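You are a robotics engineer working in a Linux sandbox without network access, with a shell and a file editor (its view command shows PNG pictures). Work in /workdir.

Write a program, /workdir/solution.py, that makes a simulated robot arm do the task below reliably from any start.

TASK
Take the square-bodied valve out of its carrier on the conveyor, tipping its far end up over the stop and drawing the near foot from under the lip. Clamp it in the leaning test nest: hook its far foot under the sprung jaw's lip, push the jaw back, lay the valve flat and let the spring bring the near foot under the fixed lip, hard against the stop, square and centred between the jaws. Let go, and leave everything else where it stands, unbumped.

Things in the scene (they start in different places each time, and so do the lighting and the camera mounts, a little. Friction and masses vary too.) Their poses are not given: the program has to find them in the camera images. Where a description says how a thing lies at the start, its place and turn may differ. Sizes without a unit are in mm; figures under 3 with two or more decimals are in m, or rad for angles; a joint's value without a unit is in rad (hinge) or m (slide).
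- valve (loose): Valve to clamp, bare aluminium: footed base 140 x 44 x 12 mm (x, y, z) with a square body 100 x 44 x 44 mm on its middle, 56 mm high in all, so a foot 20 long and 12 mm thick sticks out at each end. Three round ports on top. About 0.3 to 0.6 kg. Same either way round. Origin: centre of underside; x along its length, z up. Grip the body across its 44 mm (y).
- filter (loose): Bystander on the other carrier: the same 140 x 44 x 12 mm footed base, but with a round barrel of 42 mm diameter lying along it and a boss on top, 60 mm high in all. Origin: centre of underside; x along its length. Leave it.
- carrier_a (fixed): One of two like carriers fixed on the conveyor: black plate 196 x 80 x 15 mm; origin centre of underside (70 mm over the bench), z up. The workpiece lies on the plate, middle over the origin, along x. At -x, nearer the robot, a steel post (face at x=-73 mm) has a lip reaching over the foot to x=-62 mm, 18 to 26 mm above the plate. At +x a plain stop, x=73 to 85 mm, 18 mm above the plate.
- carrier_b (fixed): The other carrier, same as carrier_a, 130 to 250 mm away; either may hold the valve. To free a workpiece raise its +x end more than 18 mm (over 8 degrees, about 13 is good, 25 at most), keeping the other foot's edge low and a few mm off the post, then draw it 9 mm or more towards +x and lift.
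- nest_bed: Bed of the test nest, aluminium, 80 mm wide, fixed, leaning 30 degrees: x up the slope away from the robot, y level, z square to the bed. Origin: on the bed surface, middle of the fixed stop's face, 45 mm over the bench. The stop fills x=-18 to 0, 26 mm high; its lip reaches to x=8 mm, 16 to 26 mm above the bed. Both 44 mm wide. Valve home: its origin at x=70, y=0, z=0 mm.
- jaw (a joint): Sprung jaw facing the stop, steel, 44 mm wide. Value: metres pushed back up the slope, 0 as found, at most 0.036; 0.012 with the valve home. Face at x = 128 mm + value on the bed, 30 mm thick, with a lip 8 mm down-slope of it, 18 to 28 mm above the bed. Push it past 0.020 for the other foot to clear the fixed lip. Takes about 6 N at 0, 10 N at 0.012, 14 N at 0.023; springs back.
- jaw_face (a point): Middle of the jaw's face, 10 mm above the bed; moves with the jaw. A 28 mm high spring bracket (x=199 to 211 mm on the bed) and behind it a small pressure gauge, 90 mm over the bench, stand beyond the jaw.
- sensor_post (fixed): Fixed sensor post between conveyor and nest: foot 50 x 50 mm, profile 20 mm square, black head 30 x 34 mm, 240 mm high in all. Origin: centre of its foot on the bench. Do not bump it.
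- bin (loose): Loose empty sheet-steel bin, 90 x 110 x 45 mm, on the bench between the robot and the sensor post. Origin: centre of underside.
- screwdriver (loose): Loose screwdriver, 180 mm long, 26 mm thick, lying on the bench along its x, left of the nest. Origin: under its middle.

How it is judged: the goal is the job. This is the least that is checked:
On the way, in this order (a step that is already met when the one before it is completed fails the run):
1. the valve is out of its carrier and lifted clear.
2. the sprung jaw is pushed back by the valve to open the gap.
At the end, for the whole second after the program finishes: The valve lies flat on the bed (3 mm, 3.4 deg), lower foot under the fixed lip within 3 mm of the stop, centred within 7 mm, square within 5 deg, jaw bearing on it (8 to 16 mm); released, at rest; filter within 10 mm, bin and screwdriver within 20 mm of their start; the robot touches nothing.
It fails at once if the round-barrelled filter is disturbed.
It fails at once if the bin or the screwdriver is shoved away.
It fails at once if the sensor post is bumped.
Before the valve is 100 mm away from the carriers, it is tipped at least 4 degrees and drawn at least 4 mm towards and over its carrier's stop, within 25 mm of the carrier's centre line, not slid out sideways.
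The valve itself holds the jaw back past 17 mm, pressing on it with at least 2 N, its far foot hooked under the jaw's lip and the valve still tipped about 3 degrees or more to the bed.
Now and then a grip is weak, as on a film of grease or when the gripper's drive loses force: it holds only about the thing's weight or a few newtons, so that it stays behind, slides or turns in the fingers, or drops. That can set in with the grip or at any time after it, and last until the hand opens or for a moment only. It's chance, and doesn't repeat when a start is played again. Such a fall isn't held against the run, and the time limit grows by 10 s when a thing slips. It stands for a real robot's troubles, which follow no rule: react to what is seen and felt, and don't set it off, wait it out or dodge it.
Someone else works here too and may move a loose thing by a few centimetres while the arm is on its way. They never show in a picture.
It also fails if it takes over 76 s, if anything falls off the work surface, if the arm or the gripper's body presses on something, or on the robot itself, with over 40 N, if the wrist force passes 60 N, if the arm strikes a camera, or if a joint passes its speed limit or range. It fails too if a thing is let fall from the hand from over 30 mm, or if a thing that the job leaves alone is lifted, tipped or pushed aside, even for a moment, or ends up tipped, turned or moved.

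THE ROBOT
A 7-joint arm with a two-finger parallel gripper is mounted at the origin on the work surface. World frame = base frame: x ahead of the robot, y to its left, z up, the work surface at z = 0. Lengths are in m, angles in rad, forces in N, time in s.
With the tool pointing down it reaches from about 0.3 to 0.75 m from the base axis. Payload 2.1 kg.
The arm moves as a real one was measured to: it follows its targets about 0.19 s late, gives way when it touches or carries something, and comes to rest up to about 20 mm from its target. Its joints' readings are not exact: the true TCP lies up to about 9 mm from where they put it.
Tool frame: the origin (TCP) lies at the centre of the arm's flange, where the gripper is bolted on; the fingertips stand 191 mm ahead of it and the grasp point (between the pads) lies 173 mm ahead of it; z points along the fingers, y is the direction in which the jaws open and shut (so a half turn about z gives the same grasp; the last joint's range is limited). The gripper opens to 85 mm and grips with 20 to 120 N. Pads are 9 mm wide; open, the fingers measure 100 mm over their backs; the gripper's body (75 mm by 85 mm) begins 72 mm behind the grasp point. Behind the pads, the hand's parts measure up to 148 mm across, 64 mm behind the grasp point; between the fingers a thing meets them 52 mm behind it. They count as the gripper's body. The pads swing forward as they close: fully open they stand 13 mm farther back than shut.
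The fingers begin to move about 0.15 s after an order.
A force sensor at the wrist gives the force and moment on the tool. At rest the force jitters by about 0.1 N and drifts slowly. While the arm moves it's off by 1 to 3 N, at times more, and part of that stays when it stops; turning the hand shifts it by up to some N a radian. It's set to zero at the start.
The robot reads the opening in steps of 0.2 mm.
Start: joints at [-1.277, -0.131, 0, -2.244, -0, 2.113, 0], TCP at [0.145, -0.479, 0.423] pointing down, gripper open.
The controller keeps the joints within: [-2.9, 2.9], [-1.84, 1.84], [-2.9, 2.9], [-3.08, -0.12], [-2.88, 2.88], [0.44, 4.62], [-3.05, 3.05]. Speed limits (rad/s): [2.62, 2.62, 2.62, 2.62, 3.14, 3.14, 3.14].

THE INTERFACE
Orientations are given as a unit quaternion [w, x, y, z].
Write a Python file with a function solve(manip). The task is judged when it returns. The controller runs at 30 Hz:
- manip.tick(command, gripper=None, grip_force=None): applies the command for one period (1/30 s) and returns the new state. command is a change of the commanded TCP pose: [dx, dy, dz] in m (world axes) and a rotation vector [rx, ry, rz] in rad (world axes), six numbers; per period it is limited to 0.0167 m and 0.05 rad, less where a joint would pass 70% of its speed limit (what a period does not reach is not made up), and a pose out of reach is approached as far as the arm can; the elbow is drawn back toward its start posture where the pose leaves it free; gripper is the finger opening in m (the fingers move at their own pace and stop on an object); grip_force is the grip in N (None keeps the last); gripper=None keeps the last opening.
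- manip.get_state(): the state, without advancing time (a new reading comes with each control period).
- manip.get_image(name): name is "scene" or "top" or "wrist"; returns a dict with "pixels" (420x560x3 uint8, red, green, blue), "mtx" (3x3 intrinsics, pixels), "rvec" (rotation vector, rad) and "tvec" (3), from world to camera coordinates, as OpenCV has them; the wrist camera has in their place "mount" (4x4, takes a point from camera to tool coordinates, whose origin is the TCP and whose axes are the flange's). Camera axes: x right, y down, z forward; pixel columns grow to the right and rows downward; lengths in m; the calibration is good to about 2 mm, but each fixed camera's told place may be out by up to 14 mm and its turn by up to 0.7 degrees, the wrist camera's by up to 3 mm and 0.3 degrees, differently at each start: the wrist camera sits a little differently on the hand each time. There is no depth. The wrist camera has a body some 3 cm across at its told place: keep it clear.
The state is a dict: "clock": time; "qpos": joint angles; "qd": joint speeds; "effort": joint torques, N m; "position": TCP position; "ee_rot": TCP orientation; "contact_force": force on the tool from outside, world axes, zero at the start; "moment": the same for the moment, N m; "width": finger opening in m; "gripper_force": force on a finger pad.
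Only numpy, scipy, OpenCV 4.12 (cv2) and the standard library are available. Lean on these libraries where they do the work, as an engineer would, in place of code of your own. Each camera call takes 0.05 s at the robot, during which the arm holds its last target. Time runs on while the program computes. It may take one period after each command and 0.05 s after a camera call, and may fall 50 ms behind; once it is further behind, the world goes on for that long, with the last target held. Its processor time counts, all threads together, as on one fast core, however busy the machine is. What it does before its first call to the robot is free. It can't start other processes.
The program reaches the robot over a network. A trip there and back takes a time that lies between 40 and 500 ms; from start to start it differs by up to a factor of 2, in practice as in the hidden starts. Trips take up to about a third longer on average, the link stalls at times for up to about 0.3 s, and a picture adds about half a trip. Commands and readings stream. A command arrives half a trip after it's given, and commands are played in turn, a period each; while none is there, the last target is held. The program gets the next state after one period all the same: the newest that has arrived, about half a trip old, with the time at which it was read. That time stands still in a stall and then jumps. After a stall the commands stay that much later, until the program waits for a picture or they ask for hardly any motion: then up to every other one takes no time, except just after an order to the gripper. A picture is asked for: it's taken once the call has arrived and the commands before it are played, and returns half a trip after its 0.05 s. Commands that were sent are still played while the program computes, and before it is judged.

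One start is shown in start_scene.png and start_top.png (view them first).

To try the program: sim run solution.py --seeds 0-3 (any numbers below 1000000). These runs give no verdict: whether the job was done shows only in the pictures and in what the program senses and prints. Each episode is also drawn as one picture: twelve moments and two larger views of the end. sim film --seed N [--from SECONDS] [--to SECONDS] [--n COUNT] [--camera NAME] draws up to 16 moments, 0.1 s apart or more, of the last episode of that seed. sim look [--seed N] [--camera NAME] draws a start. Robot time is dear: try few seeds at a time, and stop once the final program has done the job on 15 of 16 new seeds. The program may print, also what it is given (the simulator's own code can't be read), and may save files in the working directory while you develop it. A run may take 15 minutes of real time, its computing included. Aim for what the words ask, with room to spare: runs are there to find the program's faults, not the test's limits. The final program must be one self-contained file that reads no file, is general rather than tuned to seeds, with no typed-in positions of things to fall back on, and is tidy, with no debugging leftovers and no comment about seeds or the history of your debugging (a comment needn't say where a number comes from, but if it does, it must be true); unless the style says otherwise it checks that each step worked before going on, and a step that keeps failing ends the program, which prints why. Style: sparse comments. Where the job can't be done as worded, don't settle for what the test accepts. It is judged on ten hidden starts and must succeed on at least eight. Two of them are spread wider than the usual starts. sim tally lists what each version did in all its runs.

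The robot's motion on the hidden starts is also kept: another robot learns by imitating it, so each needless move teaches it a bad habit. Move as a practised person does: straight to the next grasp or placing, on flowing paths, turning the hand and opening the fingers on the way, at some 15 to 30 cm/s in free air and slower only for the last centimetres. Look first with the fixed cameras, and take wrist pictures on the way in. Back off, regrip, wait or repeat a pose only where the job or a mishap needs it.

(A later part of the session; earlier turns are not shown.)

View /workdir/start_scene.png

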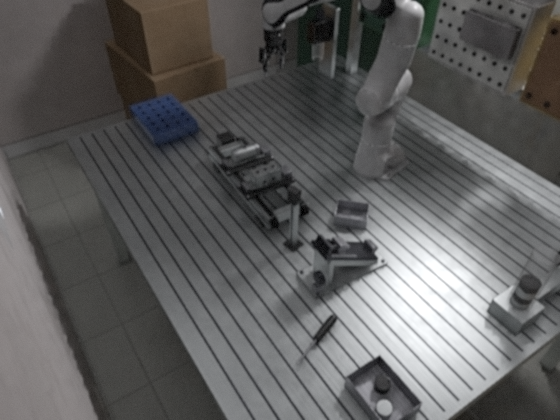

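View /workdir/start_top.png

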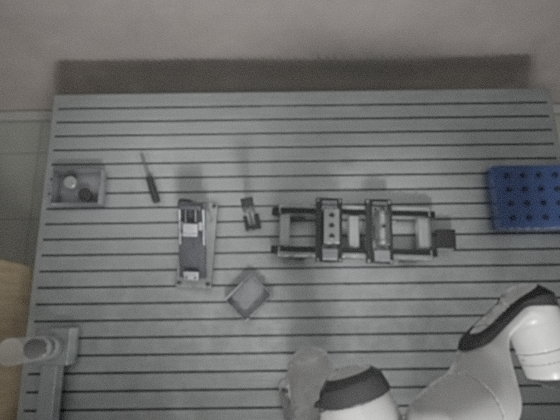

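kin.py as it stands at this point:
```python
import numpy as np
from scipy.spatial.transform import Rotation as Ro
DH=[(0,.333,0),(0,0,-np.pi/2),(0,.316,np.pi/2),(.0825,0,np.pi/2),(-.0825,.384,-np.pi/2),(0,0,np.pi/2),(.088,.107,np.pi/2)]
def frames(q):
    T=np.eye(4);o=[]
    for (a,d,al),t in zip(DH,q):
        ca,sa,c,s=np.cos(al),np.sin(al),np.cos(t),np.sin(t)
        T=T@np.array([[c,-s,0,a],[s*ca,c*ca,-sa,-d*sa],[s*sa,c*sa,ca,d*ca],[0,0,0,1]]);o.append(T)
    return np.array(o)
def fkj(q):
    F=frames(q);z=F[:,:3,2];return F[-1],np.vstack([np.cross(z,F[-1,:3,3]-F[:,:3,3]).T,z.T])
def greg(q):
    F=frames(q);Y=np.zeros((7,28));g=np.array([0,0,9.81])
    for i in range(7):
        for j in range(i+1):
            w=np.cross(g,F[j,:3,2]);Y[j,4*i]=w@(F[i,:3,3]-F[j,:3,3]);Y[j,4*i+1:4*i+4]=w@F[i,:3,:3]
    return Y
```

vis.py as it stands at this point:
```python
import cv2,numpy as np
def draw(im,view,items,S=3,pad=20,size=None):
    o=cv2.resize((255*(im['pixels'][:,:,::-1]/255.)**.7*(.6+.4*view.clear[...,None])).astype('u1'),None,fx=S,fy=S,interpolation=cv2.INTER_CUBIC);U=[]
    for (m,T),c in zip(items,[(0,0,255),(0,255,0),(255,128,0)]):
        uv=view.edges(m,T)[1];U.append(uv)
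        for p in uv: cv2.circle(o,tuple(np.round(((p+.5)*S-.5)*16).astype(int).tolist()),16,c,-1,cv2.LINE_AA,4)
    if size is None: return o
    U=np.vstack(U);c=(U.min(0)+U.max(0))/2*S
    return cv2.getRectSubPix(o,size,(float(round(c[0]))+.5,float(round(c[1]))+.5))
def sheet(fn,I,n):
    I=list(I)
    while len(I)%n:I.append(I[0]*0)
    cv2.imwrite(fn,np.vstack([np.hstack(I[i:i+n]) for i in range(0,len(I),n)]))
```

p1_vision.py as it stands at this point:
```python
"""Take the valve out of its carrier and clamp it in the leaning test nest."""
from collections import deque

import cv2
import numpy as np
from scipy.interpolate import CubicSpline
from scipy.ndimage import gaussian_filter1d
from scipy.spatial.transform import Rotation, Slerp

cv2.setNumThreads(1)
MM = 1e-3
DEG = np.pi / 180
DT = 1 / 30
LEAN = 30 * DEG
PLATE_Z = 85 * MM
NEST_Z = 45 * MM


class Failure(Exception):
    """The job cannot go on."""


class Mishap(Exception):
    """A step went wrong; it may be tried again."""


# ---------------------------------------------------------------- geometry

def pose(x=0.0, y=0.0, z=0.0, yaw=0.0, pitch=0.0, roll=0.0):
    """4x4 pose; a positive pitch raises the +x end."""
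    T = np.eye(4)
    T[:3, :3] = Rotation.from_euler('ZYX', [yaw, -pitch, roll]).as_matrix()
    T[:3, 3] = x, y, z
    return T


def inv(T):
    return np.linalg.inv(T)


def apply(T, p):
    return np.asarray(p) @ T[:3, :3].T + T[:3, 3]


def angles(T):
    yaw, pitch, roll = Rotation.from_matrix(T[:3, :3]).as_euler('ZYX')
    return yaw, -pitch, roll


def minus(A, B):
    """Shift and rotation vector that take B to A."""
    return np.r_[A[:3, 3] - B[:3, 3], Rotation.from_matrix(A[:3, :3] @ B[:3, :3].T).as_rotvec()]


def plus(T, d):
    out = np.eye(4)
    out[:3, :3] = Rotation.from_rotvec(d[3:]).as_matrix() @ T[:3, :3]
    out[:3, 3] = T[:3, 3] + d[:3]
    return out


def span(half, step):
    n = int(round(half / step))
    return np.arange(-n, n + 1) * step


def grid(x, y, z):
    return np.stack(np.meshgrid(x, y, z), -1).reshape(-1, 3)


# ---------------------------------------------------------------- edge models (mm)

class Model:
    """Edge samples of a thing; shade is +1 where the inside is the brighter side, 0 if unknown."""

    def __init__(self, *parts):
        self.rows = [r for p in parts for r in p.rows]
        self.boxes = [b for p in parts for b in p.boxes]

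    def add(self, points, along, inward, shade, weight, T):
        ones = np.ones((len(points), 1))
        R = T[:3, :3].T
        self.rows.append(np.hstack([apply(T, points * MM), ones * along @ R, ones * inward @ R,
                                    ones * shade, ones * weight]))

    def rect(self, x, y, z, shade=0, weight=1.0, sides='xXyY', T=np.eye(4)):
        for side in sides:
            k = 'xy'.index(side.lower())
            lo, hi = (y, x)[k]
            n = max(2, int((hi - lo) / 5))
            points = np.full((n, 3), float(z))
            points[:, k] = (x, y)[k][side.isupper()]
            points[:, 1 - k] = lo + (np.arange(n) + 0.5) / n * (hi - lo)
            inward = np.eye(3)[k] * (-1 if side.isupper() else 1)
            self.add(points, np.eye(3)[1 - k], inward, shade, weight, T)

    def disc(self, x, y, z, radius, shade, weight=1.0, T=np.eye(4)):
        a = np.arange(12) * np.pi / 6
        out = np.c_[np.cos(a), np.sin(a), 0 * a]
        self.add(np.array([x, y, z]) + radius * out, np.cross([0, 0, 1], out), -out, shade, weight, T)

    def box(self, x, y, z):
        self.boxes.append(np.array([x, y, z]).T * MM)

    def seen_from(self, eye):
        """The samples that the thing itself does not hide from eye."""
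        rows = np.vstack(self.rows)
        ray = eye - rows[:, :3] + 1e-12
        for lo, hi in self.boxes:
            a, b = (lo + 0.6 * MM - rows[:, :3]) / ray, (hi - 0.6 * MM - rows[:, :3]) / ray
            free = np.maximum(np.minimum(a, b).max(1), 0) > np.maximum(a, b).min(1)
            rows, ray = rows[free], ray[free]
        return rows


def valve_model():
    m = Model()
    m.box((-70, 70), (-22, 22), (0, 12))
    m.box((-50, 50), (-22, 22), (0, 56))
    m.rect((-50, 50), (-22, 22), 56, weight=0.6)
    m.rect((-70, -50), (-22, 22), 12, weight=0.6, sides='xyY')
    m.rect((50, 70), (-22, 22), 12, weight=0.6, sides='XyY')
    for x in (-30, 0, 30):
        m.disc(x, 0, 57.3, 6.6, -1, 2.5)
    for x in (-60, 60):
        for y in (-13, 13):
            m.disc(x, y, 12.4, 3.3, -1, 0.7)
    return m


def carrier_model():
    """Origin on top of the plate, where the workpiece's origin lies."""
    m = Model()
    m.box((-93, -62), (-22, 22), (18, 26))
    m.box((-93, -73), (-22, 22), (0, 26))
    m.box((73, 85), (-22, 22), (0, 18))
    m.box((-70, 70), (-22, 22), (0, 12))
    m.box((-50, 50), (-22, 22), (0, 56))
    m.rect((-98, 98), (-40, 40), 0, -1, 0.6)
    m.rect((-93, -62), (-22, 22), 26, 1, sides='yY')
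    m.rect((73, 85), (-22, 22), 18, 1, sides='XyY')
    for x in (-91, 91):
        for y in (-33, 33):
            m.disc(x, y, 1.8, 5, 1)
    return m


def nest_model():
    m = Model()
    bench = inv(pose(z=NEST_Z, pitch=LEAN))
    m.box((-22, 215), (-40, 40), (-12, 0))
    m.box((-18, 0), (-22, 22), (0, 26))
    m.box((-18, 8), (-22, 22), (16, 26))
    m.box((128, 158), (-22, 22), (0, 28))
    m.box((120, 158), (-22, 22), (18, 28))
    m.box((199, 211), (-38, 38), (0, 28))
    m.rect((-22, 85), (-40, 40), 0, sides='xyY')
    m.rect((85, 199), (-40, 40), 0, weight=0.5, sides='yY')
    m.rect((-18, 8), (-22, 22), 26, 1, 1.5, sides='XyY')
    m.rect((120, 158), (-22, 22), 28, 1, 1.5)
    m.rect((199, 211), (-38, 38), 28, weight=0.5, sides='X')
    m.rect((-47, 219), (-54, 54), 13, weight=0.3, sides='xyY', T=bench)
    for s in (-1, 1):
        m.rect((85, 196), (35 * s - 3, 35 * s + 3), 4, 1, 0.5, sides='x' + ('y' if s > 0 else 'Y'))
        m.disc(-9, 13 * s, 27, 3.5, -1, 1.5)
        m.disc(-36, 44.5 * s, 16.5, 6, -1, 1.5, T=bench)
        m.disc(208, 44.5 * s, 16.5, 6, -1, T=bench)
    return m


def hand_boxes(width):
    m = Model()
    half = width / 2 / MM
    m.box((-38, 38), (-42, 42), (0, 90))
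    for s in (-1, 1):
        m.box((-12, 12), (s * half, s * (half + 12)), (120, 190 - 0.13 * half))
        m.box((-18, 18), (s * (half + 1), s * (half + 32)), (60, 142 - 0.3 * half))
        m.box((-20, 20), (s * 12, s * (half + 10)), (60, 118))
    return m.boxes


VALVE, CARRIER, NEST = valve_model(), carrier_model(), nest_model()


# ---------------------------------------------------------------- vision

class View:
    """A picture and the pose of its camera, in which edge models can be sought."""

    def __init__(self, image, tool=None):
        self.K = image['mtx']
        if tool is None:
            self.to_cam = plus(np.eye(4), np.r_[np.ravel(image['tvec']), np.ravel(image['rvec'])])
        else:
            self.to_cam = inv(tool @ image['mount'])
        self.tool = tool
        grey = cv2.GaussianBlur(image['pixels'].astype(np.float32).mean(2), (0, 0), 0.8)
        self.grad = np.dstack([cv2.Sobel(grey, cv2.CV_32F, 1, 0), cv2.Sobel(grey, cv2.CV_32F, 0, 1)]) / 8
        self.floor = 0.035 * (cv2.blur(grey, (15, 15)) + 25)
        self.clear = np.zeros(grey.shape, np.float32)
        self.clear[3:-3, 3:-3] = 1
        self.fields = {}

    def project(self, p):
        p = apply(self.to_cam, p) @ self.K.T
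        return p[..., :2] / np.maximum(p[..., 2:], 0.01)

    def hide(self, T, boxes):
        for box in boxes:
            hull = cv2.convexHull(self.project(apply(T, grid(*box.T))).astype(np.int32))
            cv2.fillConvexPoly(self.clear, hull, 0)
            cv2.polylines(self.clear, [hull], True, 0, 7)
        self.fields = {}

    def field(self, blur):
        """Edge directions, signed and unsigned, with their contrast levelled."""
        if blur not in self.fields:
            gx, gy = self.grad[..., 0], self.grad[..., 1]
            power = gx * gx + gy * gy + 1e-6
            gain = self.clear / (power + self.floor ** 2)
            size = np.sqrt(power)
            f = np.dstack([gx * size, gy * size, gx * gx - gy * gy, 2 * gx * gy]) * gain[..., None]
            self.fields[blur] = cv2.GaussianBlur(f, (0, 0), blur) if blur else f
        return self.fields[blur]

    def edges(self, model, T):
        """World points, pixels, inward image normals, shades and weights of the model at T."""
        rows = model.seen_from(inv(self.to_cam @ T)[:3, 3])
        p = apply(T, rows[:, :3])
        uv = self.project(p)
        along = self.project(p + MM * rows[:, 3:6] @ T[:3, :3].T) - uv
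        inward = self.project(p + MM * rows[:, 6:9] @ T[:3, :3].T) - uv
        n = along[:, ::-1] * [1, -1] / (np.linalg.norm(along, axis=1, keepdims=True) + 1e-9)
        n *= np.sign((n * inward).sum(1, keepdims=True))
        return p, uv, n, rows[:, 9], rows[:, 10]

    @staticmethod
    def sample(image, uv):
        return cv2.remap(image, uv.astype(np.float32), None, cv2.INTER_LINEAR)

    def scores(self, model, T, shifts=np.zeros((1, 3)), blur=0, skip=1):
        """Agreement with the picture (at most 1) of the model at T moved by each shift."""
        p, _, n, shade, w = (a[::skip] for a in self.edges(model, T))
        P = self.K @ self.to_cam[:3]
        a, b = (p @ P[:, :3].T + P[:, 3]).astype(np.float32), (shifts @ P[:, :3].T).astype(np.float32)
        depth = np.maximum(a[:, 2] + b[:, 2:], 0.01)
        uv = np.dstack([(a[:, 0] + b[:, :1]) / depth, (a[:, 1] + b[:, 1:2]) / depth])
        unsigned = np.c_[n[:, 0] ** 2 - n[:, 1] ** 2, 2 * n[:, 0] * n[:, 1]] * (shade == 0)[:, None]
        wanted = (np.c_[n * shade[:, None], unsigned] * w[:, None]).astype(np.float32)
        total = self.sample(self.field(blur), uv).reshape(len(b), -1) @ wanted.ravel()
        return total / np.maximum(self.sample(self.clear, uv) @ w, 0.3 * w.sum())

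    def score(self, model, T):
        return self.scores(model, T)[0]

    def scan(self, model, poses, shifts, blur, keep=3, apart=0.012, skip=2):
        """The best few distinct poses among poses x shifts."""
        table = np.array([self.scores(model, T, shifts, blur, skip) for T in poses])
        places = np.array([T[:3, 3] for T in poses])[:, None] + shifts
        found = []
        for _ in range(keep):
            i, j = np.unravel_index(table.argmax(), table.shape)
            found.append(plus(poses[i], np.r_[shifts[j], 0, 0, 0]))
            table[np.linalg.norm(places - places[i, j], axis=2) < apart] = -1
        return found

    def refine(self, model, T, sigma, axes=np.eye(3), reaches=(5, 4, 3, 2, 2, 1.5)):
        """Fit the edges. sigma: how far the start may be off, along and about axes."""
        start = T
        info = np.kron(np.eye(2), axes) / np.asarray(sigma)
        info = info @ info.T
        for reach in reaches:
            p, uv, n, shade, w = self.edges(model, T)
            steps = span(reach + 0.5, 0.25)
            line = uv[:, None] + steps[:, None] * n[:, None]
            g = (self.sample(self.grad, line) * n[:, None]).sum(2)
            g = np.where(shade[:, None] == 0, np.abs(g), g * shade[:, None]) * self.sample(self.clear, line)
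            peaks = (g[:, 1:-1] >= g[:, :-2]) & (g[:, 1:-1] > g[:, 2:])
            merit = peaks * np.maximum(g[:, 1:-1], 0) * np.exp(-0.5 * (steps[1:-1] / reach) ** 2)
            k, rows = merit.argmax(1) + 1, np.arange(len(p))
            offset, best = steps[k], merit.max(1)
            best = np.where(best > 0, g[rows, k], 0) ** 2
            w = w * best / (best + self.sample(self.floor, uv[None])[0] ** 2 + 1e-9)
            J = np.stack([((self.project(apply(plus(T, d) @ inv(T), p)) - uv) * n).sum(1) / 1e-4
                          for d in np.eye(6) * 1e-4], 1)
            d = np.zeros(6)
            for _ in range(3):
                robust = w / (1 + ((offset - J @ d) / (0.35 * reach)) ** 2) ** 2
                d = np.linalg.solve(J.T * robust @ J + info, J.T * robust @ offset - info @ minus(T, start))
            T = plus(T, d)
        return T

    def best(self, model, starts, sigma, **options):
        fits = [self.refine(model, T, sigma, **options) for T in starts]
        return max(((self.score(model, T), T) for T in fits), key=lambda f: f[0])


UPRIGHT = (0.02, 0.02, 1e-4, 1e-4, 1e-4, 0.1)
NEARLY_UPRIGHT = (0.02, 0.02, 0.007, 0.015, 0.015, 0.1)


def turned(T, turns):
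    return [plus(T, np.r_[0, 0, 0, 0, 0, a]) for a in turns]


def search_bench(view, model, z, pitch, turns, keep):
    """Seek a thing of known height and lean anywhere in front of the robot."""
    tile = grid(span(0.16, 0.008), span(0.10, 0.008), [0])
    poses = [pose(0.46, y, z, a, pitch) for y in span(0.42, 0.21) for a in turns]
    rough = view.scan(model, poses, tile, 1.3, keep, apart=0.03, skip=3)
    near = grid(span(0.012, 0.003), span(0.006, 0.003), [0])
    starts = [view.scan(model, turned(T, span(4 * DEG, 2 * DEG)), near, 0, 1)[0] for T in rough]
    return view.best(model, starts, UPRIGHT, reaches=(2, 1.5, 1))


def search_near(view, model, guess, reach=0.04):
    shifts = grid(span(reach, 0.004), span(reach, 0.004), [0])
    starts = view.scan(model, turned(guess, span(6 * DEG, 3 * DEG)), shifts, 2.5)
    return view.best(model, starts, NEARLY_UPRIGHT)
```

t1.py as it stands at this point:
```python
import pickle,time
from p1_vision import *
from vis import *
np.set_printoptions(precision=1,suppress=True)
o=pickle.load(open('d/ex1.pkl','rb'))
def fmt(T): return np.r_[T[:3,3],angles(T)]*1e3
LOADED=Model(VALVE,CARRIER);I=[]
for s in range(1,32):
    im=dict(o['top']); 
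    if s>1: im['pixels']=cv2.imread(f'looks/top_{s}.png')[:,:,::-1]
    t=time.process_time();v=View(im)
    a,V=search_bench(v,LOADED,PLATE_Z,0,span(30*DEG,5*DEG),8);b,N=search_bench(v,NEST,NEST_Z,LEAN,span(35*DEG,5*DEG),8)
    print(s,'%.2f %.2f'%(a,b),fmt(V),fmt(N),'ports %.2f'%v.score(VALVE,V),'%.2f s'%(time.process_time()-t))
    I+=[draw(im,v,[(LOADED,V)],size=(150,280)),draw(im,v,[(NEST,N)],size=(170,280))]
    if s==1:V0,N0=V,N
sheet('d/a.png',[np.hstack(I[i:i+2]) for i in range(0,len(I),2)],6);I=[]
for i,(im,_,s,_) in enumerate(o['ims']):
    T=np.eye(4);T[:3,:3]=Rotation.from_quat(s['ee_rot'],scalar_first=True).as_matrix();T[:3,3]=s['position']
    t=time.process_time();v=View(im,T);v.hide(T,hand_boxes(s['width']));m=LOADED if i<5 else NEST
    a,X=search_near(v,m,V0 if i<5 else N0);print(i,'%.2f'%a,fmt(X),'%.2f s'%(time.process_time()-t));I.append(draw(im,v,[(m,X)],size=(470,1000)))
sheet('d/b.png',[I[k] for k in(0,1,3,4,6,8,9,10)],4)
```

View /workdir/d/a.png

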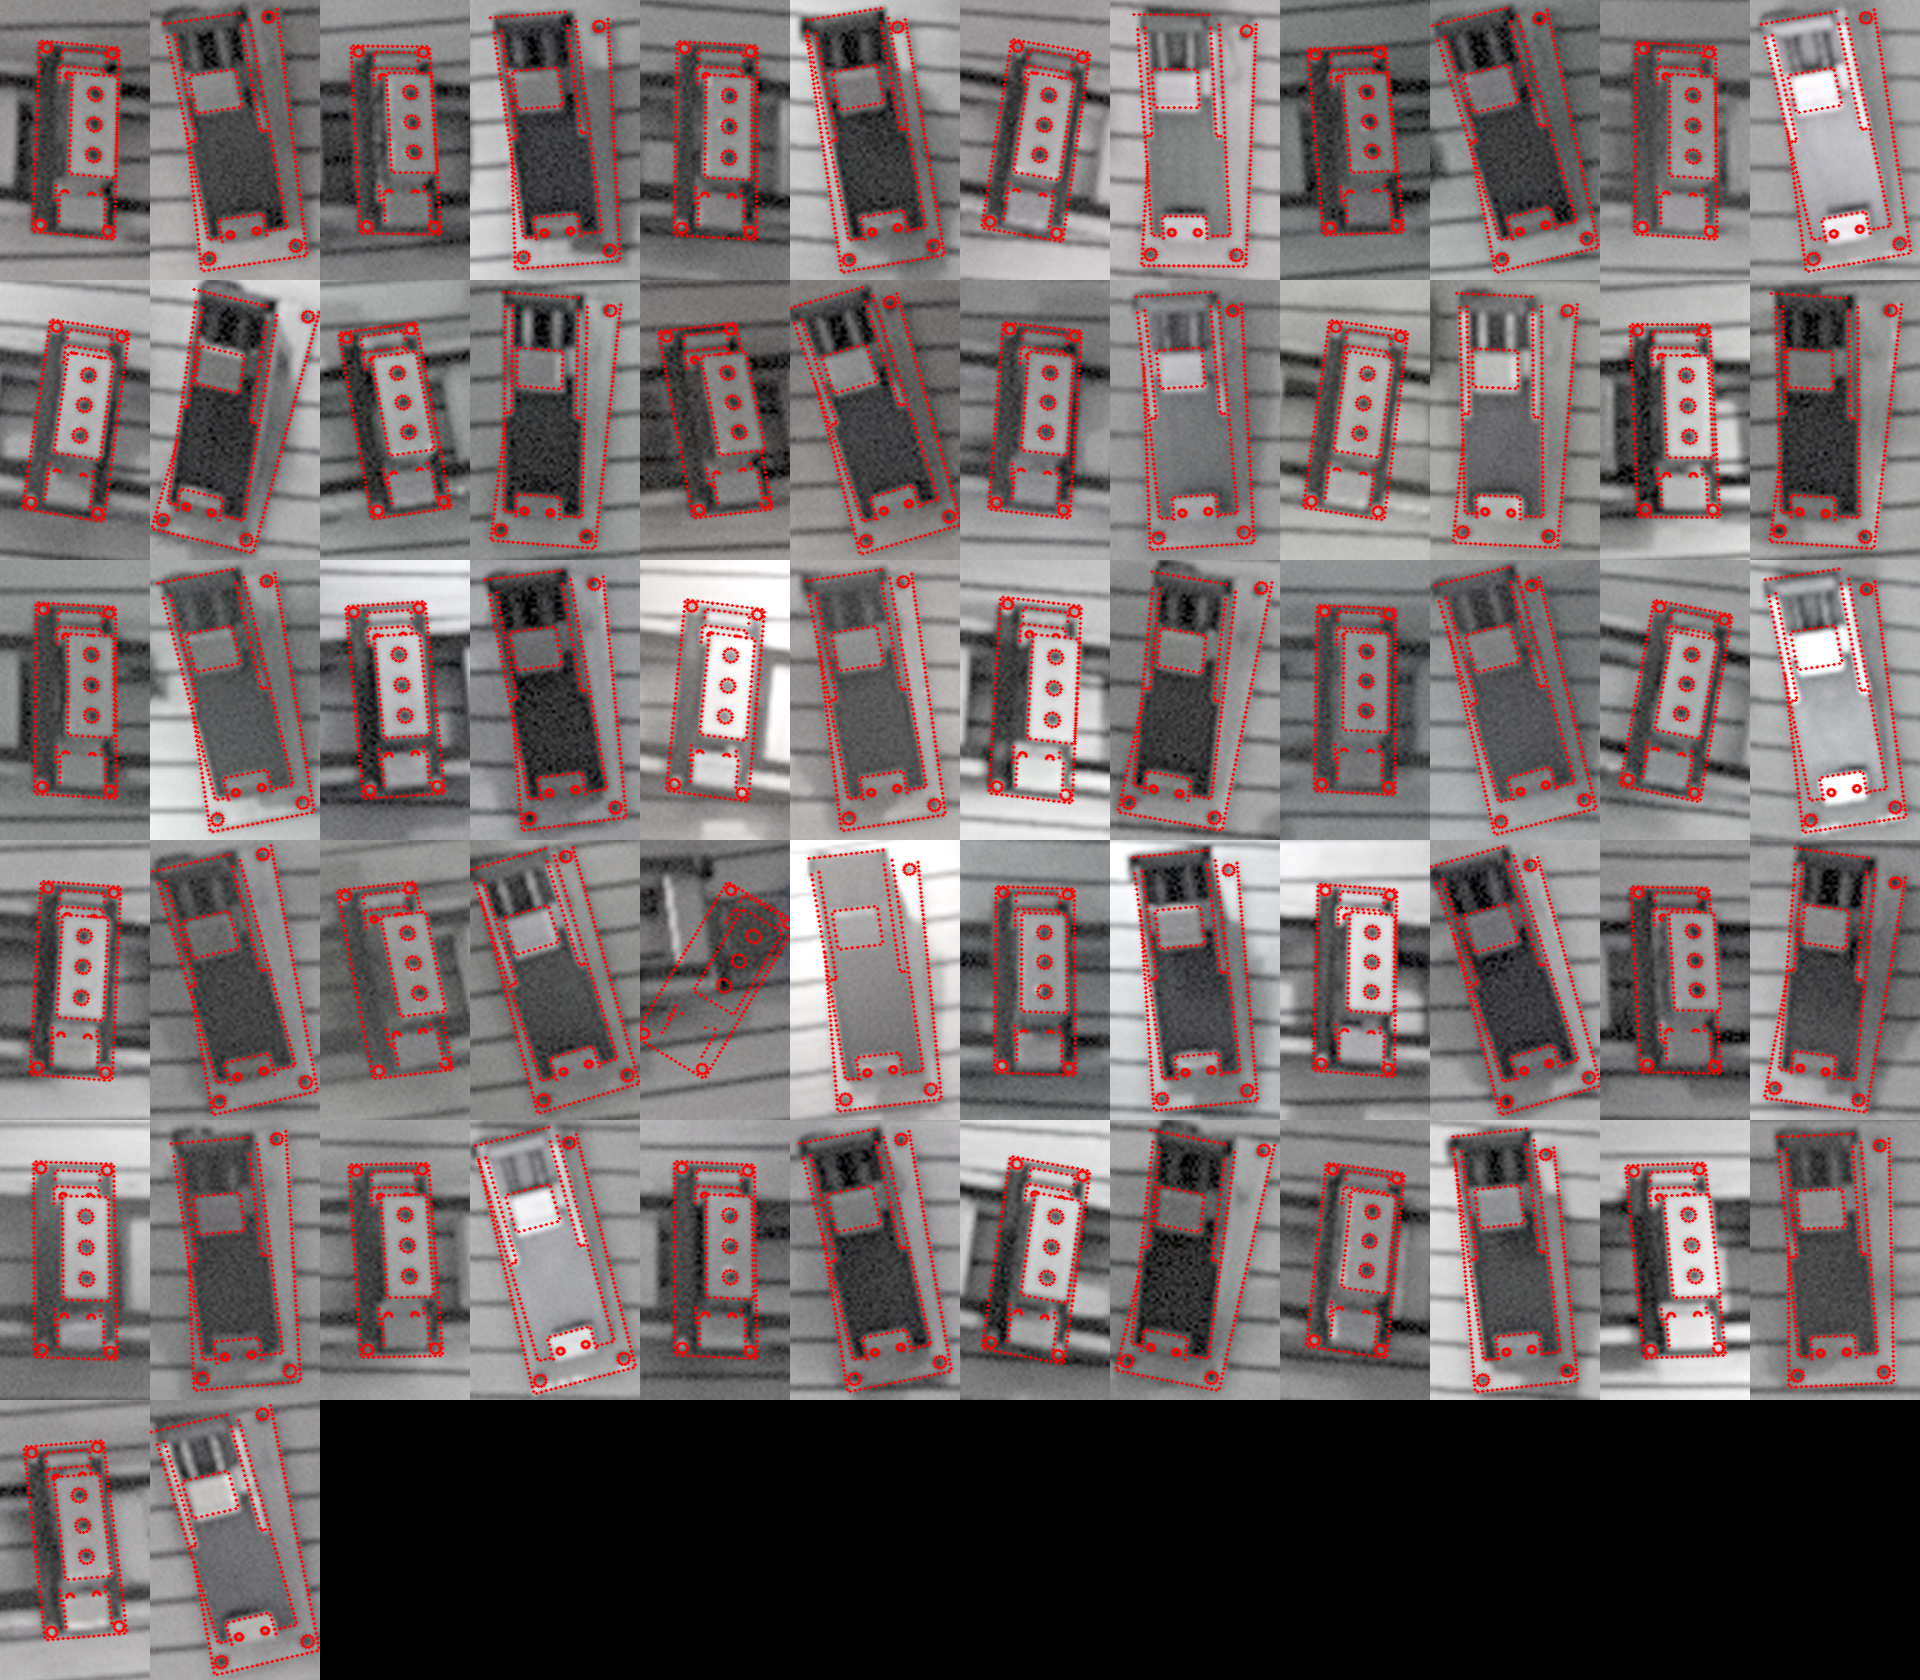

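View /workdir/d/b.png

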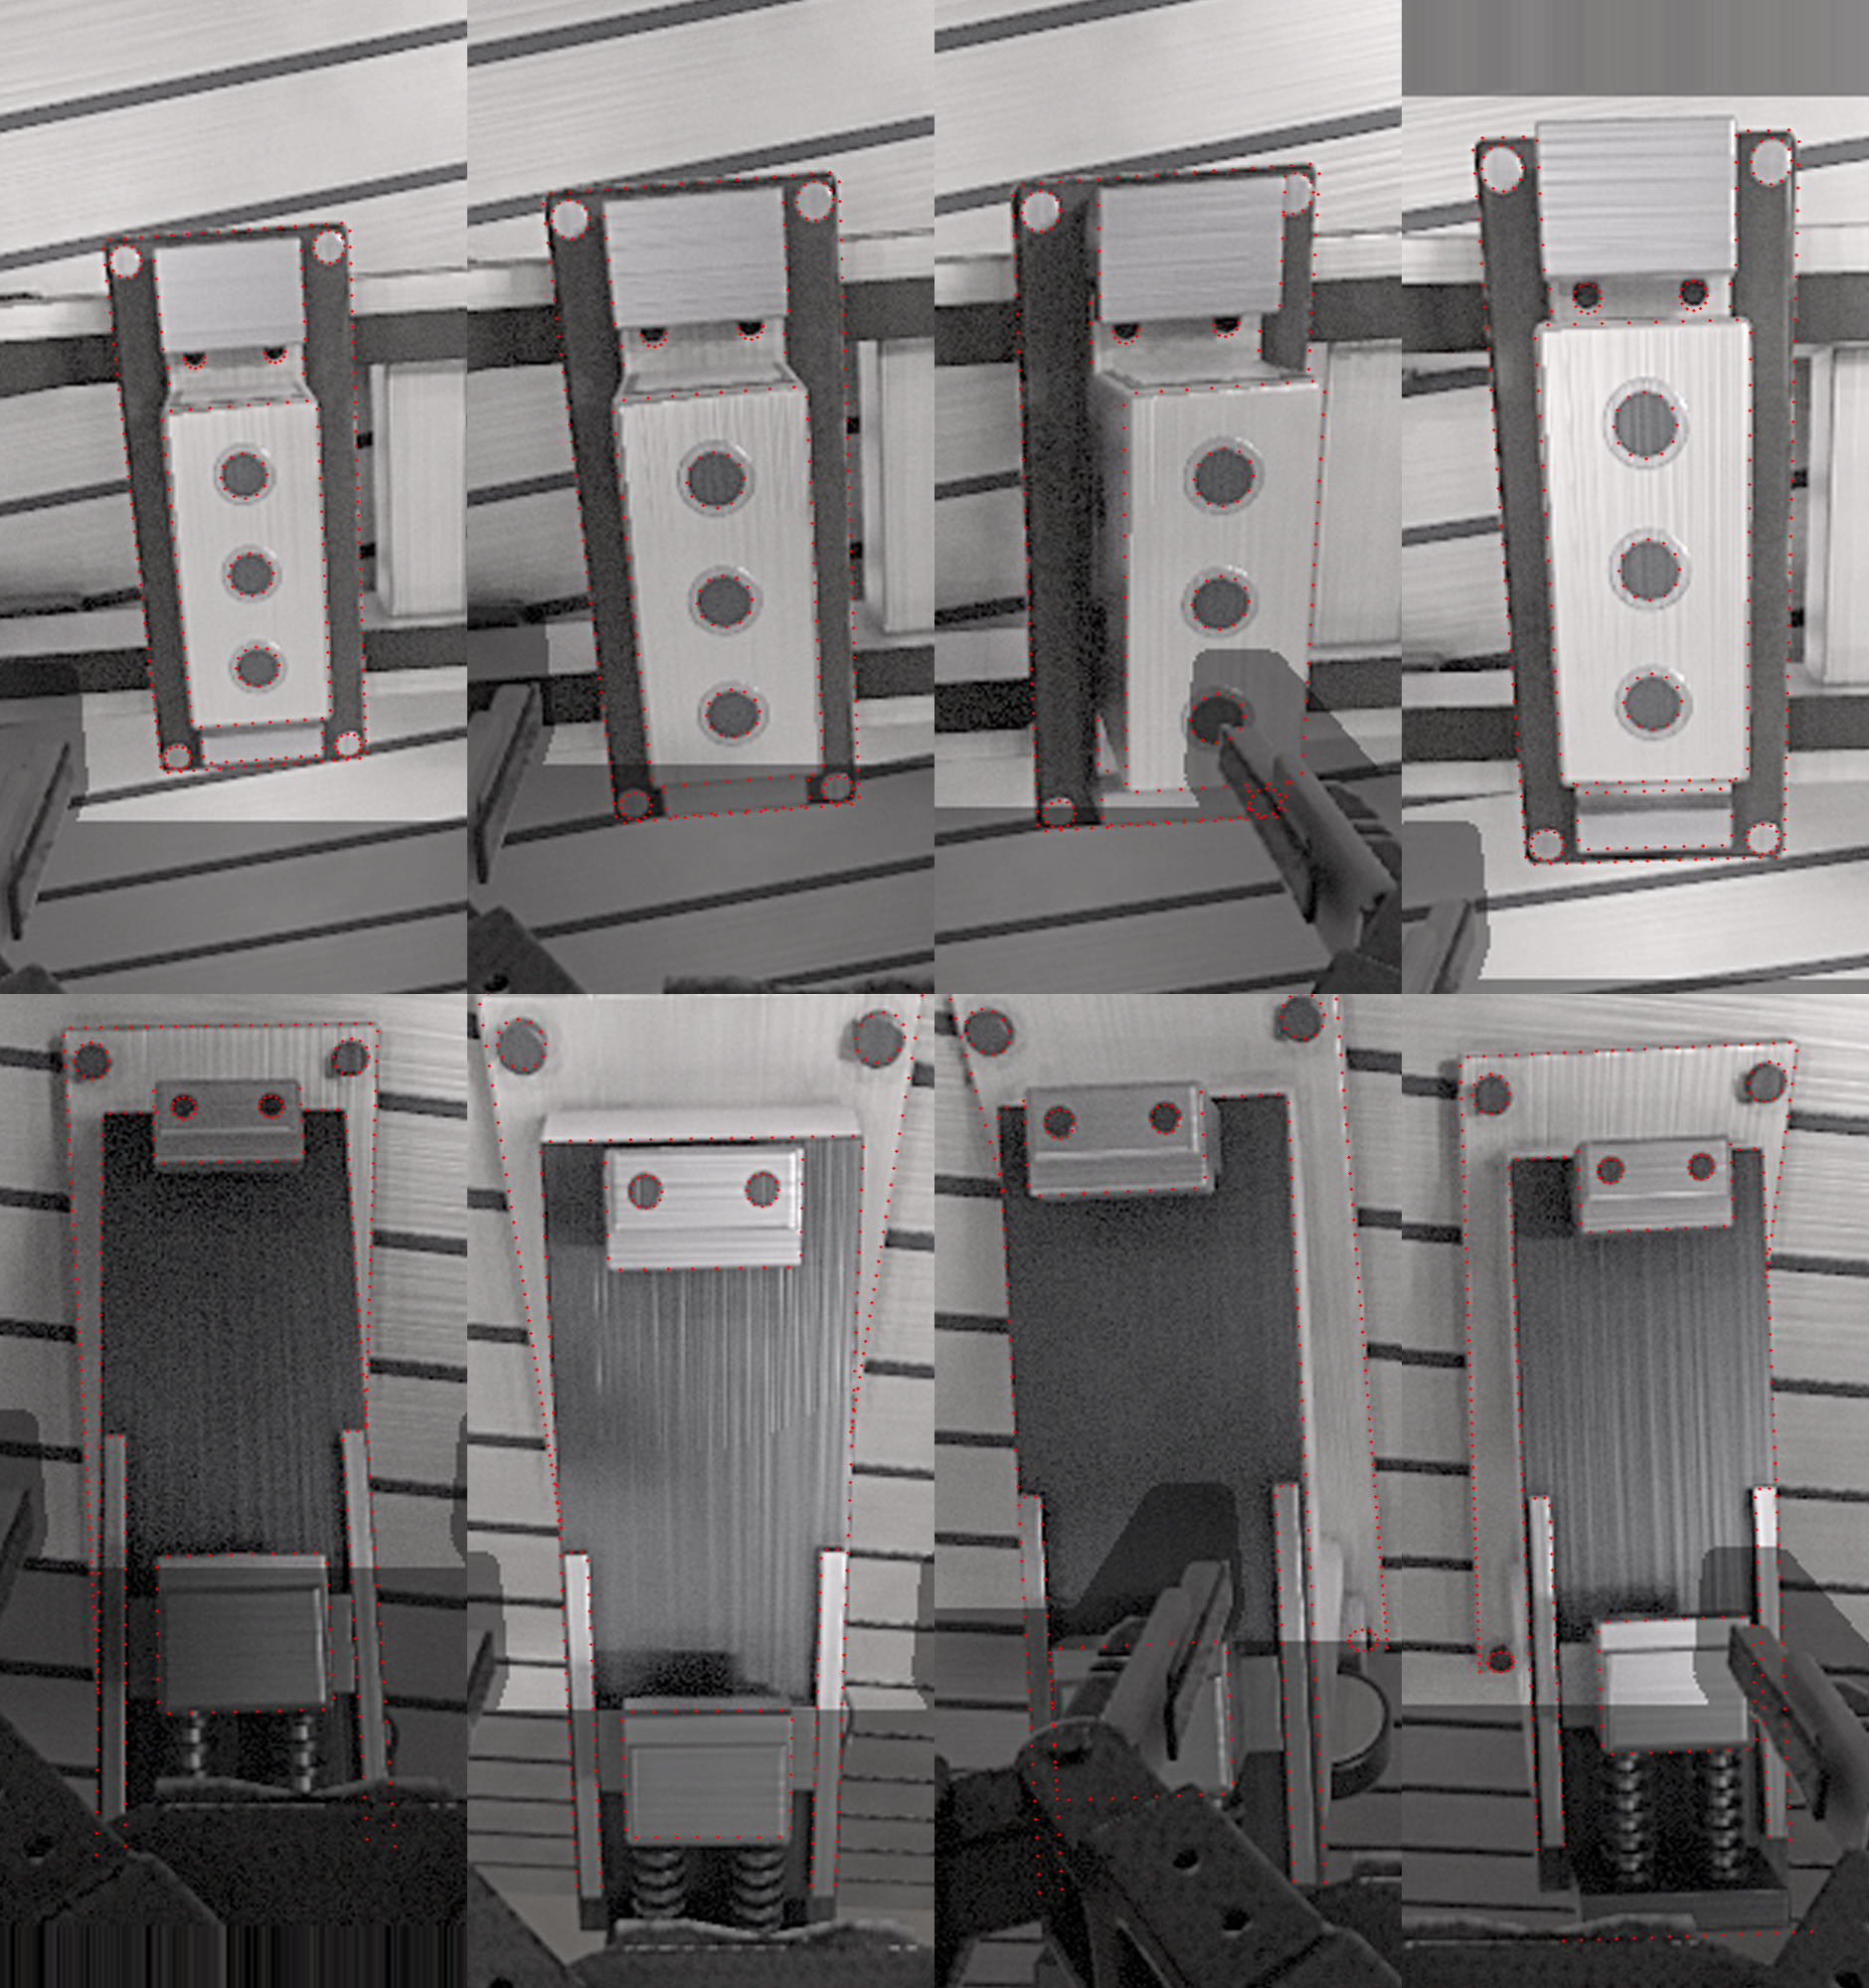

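```bash
cd /workdir; cat > an4.py <<'E'
import pickle,numpy as np
from kin import *
np.set_printoptions(precision=3,suppress=True,linewidth=200)
o=pickle.load(open('d/ex1.pkl','rb'));L=o['log']
A=lambda k:np.array([l[k] for l in L])
t=A('clock');q=A('qpos');cp=A('cp');cR=Ro.from_quat(A('cq'),scalar_first=True)
q0=np.array([-1.277,-.131,0,-2.244,0,2.113,0])
for mask in ([0,0,1,0,0,0,0],[0,0,1,0,1,0,0],[0,1,1,1,1,1,0],[0,1,1,1,0,0,0]):
 for ns in (.015,.02,.03,.05):
  x=q0.copy();Q=[]
  for k in range(len(t)):
    Tt,j=fkj(x);P=np.linalg.pinv(j); x=x+ns*(np.eye(7)-P@j)@((q0-x)*mask)+P@np.r_[cp[k]-Tt[:3,3],(cR[k]*Ro.from_matrix(Tt[:3,:3]).inv()).as_rotvec()]
    Q.append(x)
  print(mask,ns,np.sqrt(((np.array(Q)[:-15]-q[15:])**2).mean(0)))
E
python3 an4.py
python3 - <<'E'
s=open('/workdir/p1_vision.py').read()
s=s.replace("""    m.box((-38, 38), (-42, 42), (0, 90))
""","""    m.box((-38, 38), (-42, 42), (30, 70))
""").replace("""        m.box((-12, 12), (s * half, s * (half + 12)), (120, 190 - 0.13 * half))
        m.box((-18, 18), (s * (half + 1), s * (half + 32)), (60, 142 - 0.3 * half))
        m.box((-20, 20), (s * 12, s * (half + 10)), (60, 118))
""","""        m.box((-6, 6), (s * half, s * (half + 11)), (110, 197 - 0.4 * half))
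        m.box((-14, 14), (s * (half + 2), s * (half + 32)), (60, 135 - 0.45 * half))
        m.box((-19, 19), (s * 12, s * (half + 3)), (60, 113 - 0.45 * half))
""").replace("""def hand_boxes""","""def post_model():
    m = Model()
    m.box((-10, 10), (-10, 10), (0, 210))
    m.box((-15, 15), (-17, 17), (205, 240))
    m.rect((-25, 25), (-25, 25), 8, -1)
    m.rect((-15, 15), (-17, 17), 240, -1, 1.5, sides='XyY')
    return m


def hand_boxes""").replace("VALVE, CARRIER, NEST = valve_model(), carrier_model(), nest_model()","VALVE, CARRIER, NEST, POST = valve_model(), carrier_model(), nest_model(), post_model()\nLOADED_CARRIER = Model(VALVE, CARRIER)")
s=s.replace("""def search_bench(view, model, z, pitch, turns, keep):
    \"\"\"Seek a thing of known height and lean anywhere in front of the robot.\"\"\"
    tile = grid(span(0.16, 0.008), span(0.10, 0.008), [0])
    poses = [pose(0.46, y, z, a, pitch) for y in span(0.42, 0.21) for a in turns]
    rough = view.scan(model, poses, tile, 1.3, keep, apart=0.03, skip=3)
""","""def search_bench(view, model, z, pitch=0.0, turn=35 * DEG, across=(-0.6, 0.6)):
    \"\"\"Seek a thing of known height and lean anywhere in front of the robot.\"\"\"
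    tiles = int(np.ceil((across[1] - across[0]) / 0.24))
    half = (across[1] - across[0]) / tiles / 2
    tile = grid(span(0.24, 0.008), span(half, 0.008), [0])
    poses = [pose(0.5, across[0] + (2 * i + 1) * half, z, a, pitch)
             for i in range(tiles) for a in span(turn, 7 * DEG)]
    rough = view.scan(model, poses, tile, 1.3, keep=8, apart=0.03, skip=3)
""")
open('/workdir/p1_vision.py','w').write(s)
E
cat > t1.py <<'E'
import pickle,time
from p1_vision import *
from vis import *
np.set_printoptions(precision=0,suppress=True)
o=pickle.load(open('d/ex1.pkl','rb'))
def fmt(T): return np.r_[T[:3,3],angles(T)[0]]*1e3
I=[]
for s in range(1,32):
    im=dict(o['top']); 
    if s>1: im['pixels']=cv2.imread(f'looks/top_{s}.png')[:,:,::-1]
    t=time.process_time();v=View(im)
    a,V=search_bench(v,LOADED_CARRIER,PLATE_Z);b,N=search_bench(v,NEST,NEST_Z,LEAN);c,P=search_bench(v,POST,0,across=(V[1,3]+.08,N[1,3]-.06),turn=21*DEG)
    print(s,'%.2f %.2f %.2f'%(a,b,c),fmt(V),fmt(N),fmt(P),(P[1,3]-V[1,3]).round(3),(N[1,3]+.06*N[1,0]-P[1,3]).round(3),'%.2f s'%(time.process_time()-t))
    I+=[draw(im,v,[(POST,P)],S=4,size=(170,280))]
sheet('d/a.png',I,11)
E
OMP_NUM_THREADS=1 python3 t1.py
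```

View /workdir/d/a.png

```text
[0, 0, 1, 0, 0, 0, 0] 0.015 [0.059 0.027 0.062 0.032 0.015 0.026 0.028]
[0, 0, 1, 0, 0, 0, 0] 0.02 [0.029 0.027 0.032 0.032 0.015 0.026 0.029]
[0, 0, 1, 0, 0, 0, 0] 0.03 [0.036 0.027 0.036 0.032 0.019 0.026 0.032]
[0, 0, 1, 0, 0, 0, 0] 0.05 [0.073 0.028 0.069 0.032 0.023 0.026 0.035]
[0, 0, 1, 0, 1, 0, 0] 0.015 [0.073 0.028 0.075 0.032 0.018 0.027 0.029]
[0, 0, 1, 0, 1, 0, 0] 0.02 [0.039 0.027 0.039 0.032 0.015 0.026 0.029]
[0, 0, 1, 0, 1, 0, 0] 0.03 [0.027 0.027 0.023 0.032 0.016 0.026 0.031]
[0, 0, 1, 0, 1, 0, 0] 0.05 [0.062 0.028 0.056 0.032 0.018 0.026 0.034]
[0, 1, 1, 1, 1, 1, 0] 0.015 [0.064 0.028 0.065 0.032 0.016 0.026 0.029]
[0, 1, 1, 1, 1, 1, 0] 0.02 [0.029 0.027 0.03  0.032 0.014 0.026 0.029]
[0, 1, 1, 1, 1, 1, 0] 0.03 [0.027 0.027 0.024 0.032 0.016 0.026 0.031]
[0, 1, 1, 1, 1, 1, 0] 0.05 [0.065 0.028 0.06  0.032 0.02  0.026 0.034]
[0, 1, 1, 1, 0, 0, 0] 0.015 [0.057 0.027 0.059 0.032 0.015 0.026 0.028]
[0, 1, 1, 1, 0, 0, 0] 0.02 [0.028 0.027 0.031 0.032 0.015 0.026 0.029]
[0, 1, 1, 1, 0, 0, 0] 0.03 [0.039 0.027 0.038 0.032 0.019 0.026 0.032]
[0, 1, 1, 1, 0, 0, 0] 0.05 [0.075 0.028 0.072 0.032 0.023 0.026 0.035]
1 0.55 0.70 0.86 [ 501. -304.   85. -125.] [379. 311.  45. 121.] [513.  94.  -0.  83.] 0.399 0.223 0.69 s
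2 0.47 0.69 0.86 [ 565. -295.   85.  -38.] [466. 347.  45.  52.] [617. 105.   0. -81.] 0.4 0.245 0.63 s
3 0.56 0.66 0.86 [ 471. -186.   85.  -86.] [505. 219.  45. 127.] [ 548.   33.   -0. -322.] 0.219 0.193 0.62 s
4 0.58 0.56 0.86 [ 510.  -81.   85. -204.] [480. 370.  45. -33.] [518. 142.  -0. -54.] 0.223 0.227 0.59 s
5 0.53 0.71 0.88 [ 594. -243.   85.    4.] [433. 360.  45. 215.] [606. 123.  -0. 283.] 0.365 0.249 0.59 s
6 0.54 0.60 0.84 [ 492. -293.   85.  -93.] [399. 322.  45. 149.] [ 539.  135.   -0. -288.] 0.428 0.195 0.59 s
7 0.65 0.69 0.88 [ 505.  -76.   85. -194.] [ 420.  364.   45. -256.] [534. 115.  -0. -26.] 0.191 0.236 0.59 s
8 0.60 0.68 0.84 [ 574. -107.   85.  117.] [ 448.  314.   45. -105.] [572. 109.  -0.  81.] 0.216 0.199 0.60 s
9 0.61 0.65 0.83 [ 565. -332.   85.   82.] [469. 322.  45. 263.] [583.  83.  -0. 270.] 0.415 0.252 0.62 s
10 0.64 0.52 0.66 [ 561. -186.   85. -142.] [504. 250.  45.  40.] [ 553.   53.    0. -123.] 0.239 0.199 0.62 s
11 0.60 0.62 0.87 [ 534.  -70.   85. -184.] [458. 348.  45. -76.] [582. 116.  -0. 168.] 0.187 0.227 0.60 s
12 0.57 0.70 0.88 [ 491. -215.   85.  -32.] [446. 420.  45. -93.] [553. 166.   0. -26.] 0.38 0.25 0.58 s
13 0.51 0.67 0.73 [ 506. -257.   85.  -94.] [447. 363.  45. 165.] [560. 103.   0. 349.] 0.36 0.269 0.61 s
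14 0.57 0.73 0.86 [499. -72.  85.  39.] [462. 361.  45. 102.] [ 479.  142.   -0. -310.] 0.214 0.225 0.59 s
15 0.51 0.66 0.85 [ 484. -168.   85. -159.] [445. 262.  45. 128.] [ 522.   58.   -0. -188.] 0.226 0.212 0.59 s
16 0.51 0.69 0.76 [ 407. -300.   85. -150.] [ 365.  318.   45. -203.] [462.  92.   0. -40.] 0.392 0.216 0.59 s
17 0.62 0.66 0.84 [ 594. -158.   85.  -79.] [502. 286.  45. 231.] [ 625.   74.    0. -146.] 0.231 0.225 0.58 s
18 0.66 0.52 0.73 [ 532. -135.   85. -236.] [520. 308.  45. 125.] [553.  72.  -0. 141.] 0.207 0.242 0.58 s
19 0.62 0.69 0.85 [ 473.  -62.   85. -105.] [343. 363.  45. 194.] [490. 137.  -0. -42.] 0.199 0.236 0.58 s
20 0.58 0.64 0.82 [ 538. -345.   85.   88.] [411. 266.  45. 269.] [532.  70.   0. 182.] 0.415 0.21 0.60 s
21 0.58 0.56 0.83 [ 661. -299.   85.   32.] [509. 293.  45.  89.] [623. 102.  -0. 140.] 0.401 0.196 0.65 s
22 0.57 0.70 0.86 [ 592. -125.   85.  -52.] [512. 248.  45.  71.] [631.  82.  -0. 132.] 0.207 0.169 0.59 s
23 0.56 0.72 0.84 [ 573. -281.   85. -106.] [509. 322.  45. 269.] [554. 128.  -0.  15.] 0.409 0.208 0.59 s
24 0.59 0.70 0.72 [ 603. -366.   85.  -54.] [ 551.  268.   45. -170.] [674.  25.   0. -17.] 0.391 0.234 0.59 s
25 0.52 0.62 0.71 [ 446. -161.   85.  -64.] [355. 306.  45.  60.] [ 502.   81.   -0. -373.] 0.242 0.228 0.62 s
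26 0.56 0.49 0.77 [ 493. -178.   85.   -8.] [477. 263.  45. 233.] [499.  47.   0. -36.] 0.225 0.228 0.63 s
27 0.50 0.69 0.85 [ 468. -231.   85.  -75.] [429. 306.  45. 168.] [496. 142.  -0. 201.] 0.372 0.173 0.58 s
28 0.56 0.69 0.86 [ 440. -231.   85. -218.] [ 386.  346.   45. -211.] [507. 142.  -0.  15.] 0.372 0.194 0.60 s
29 0.59 0.72 0.86 [ 599. -223.   85. -176.] [568. 235.  45.  84.] [ 705.   18.   -0. -265.] 0.241 0.222 0.59 s
30 0.57 0.71 0.84 [ 492. -286.   85.    4.] [441. 292.  45.  14.] [ 506.  128.    0. -168.] 0.414 0.165 0.60 s
31 0.58 0.62 0.84 [480. -86.  85.  55.] [343. 375.  45. 205.] [500. 168.   0. 194.] 0.254 0.217 0.59 s
```

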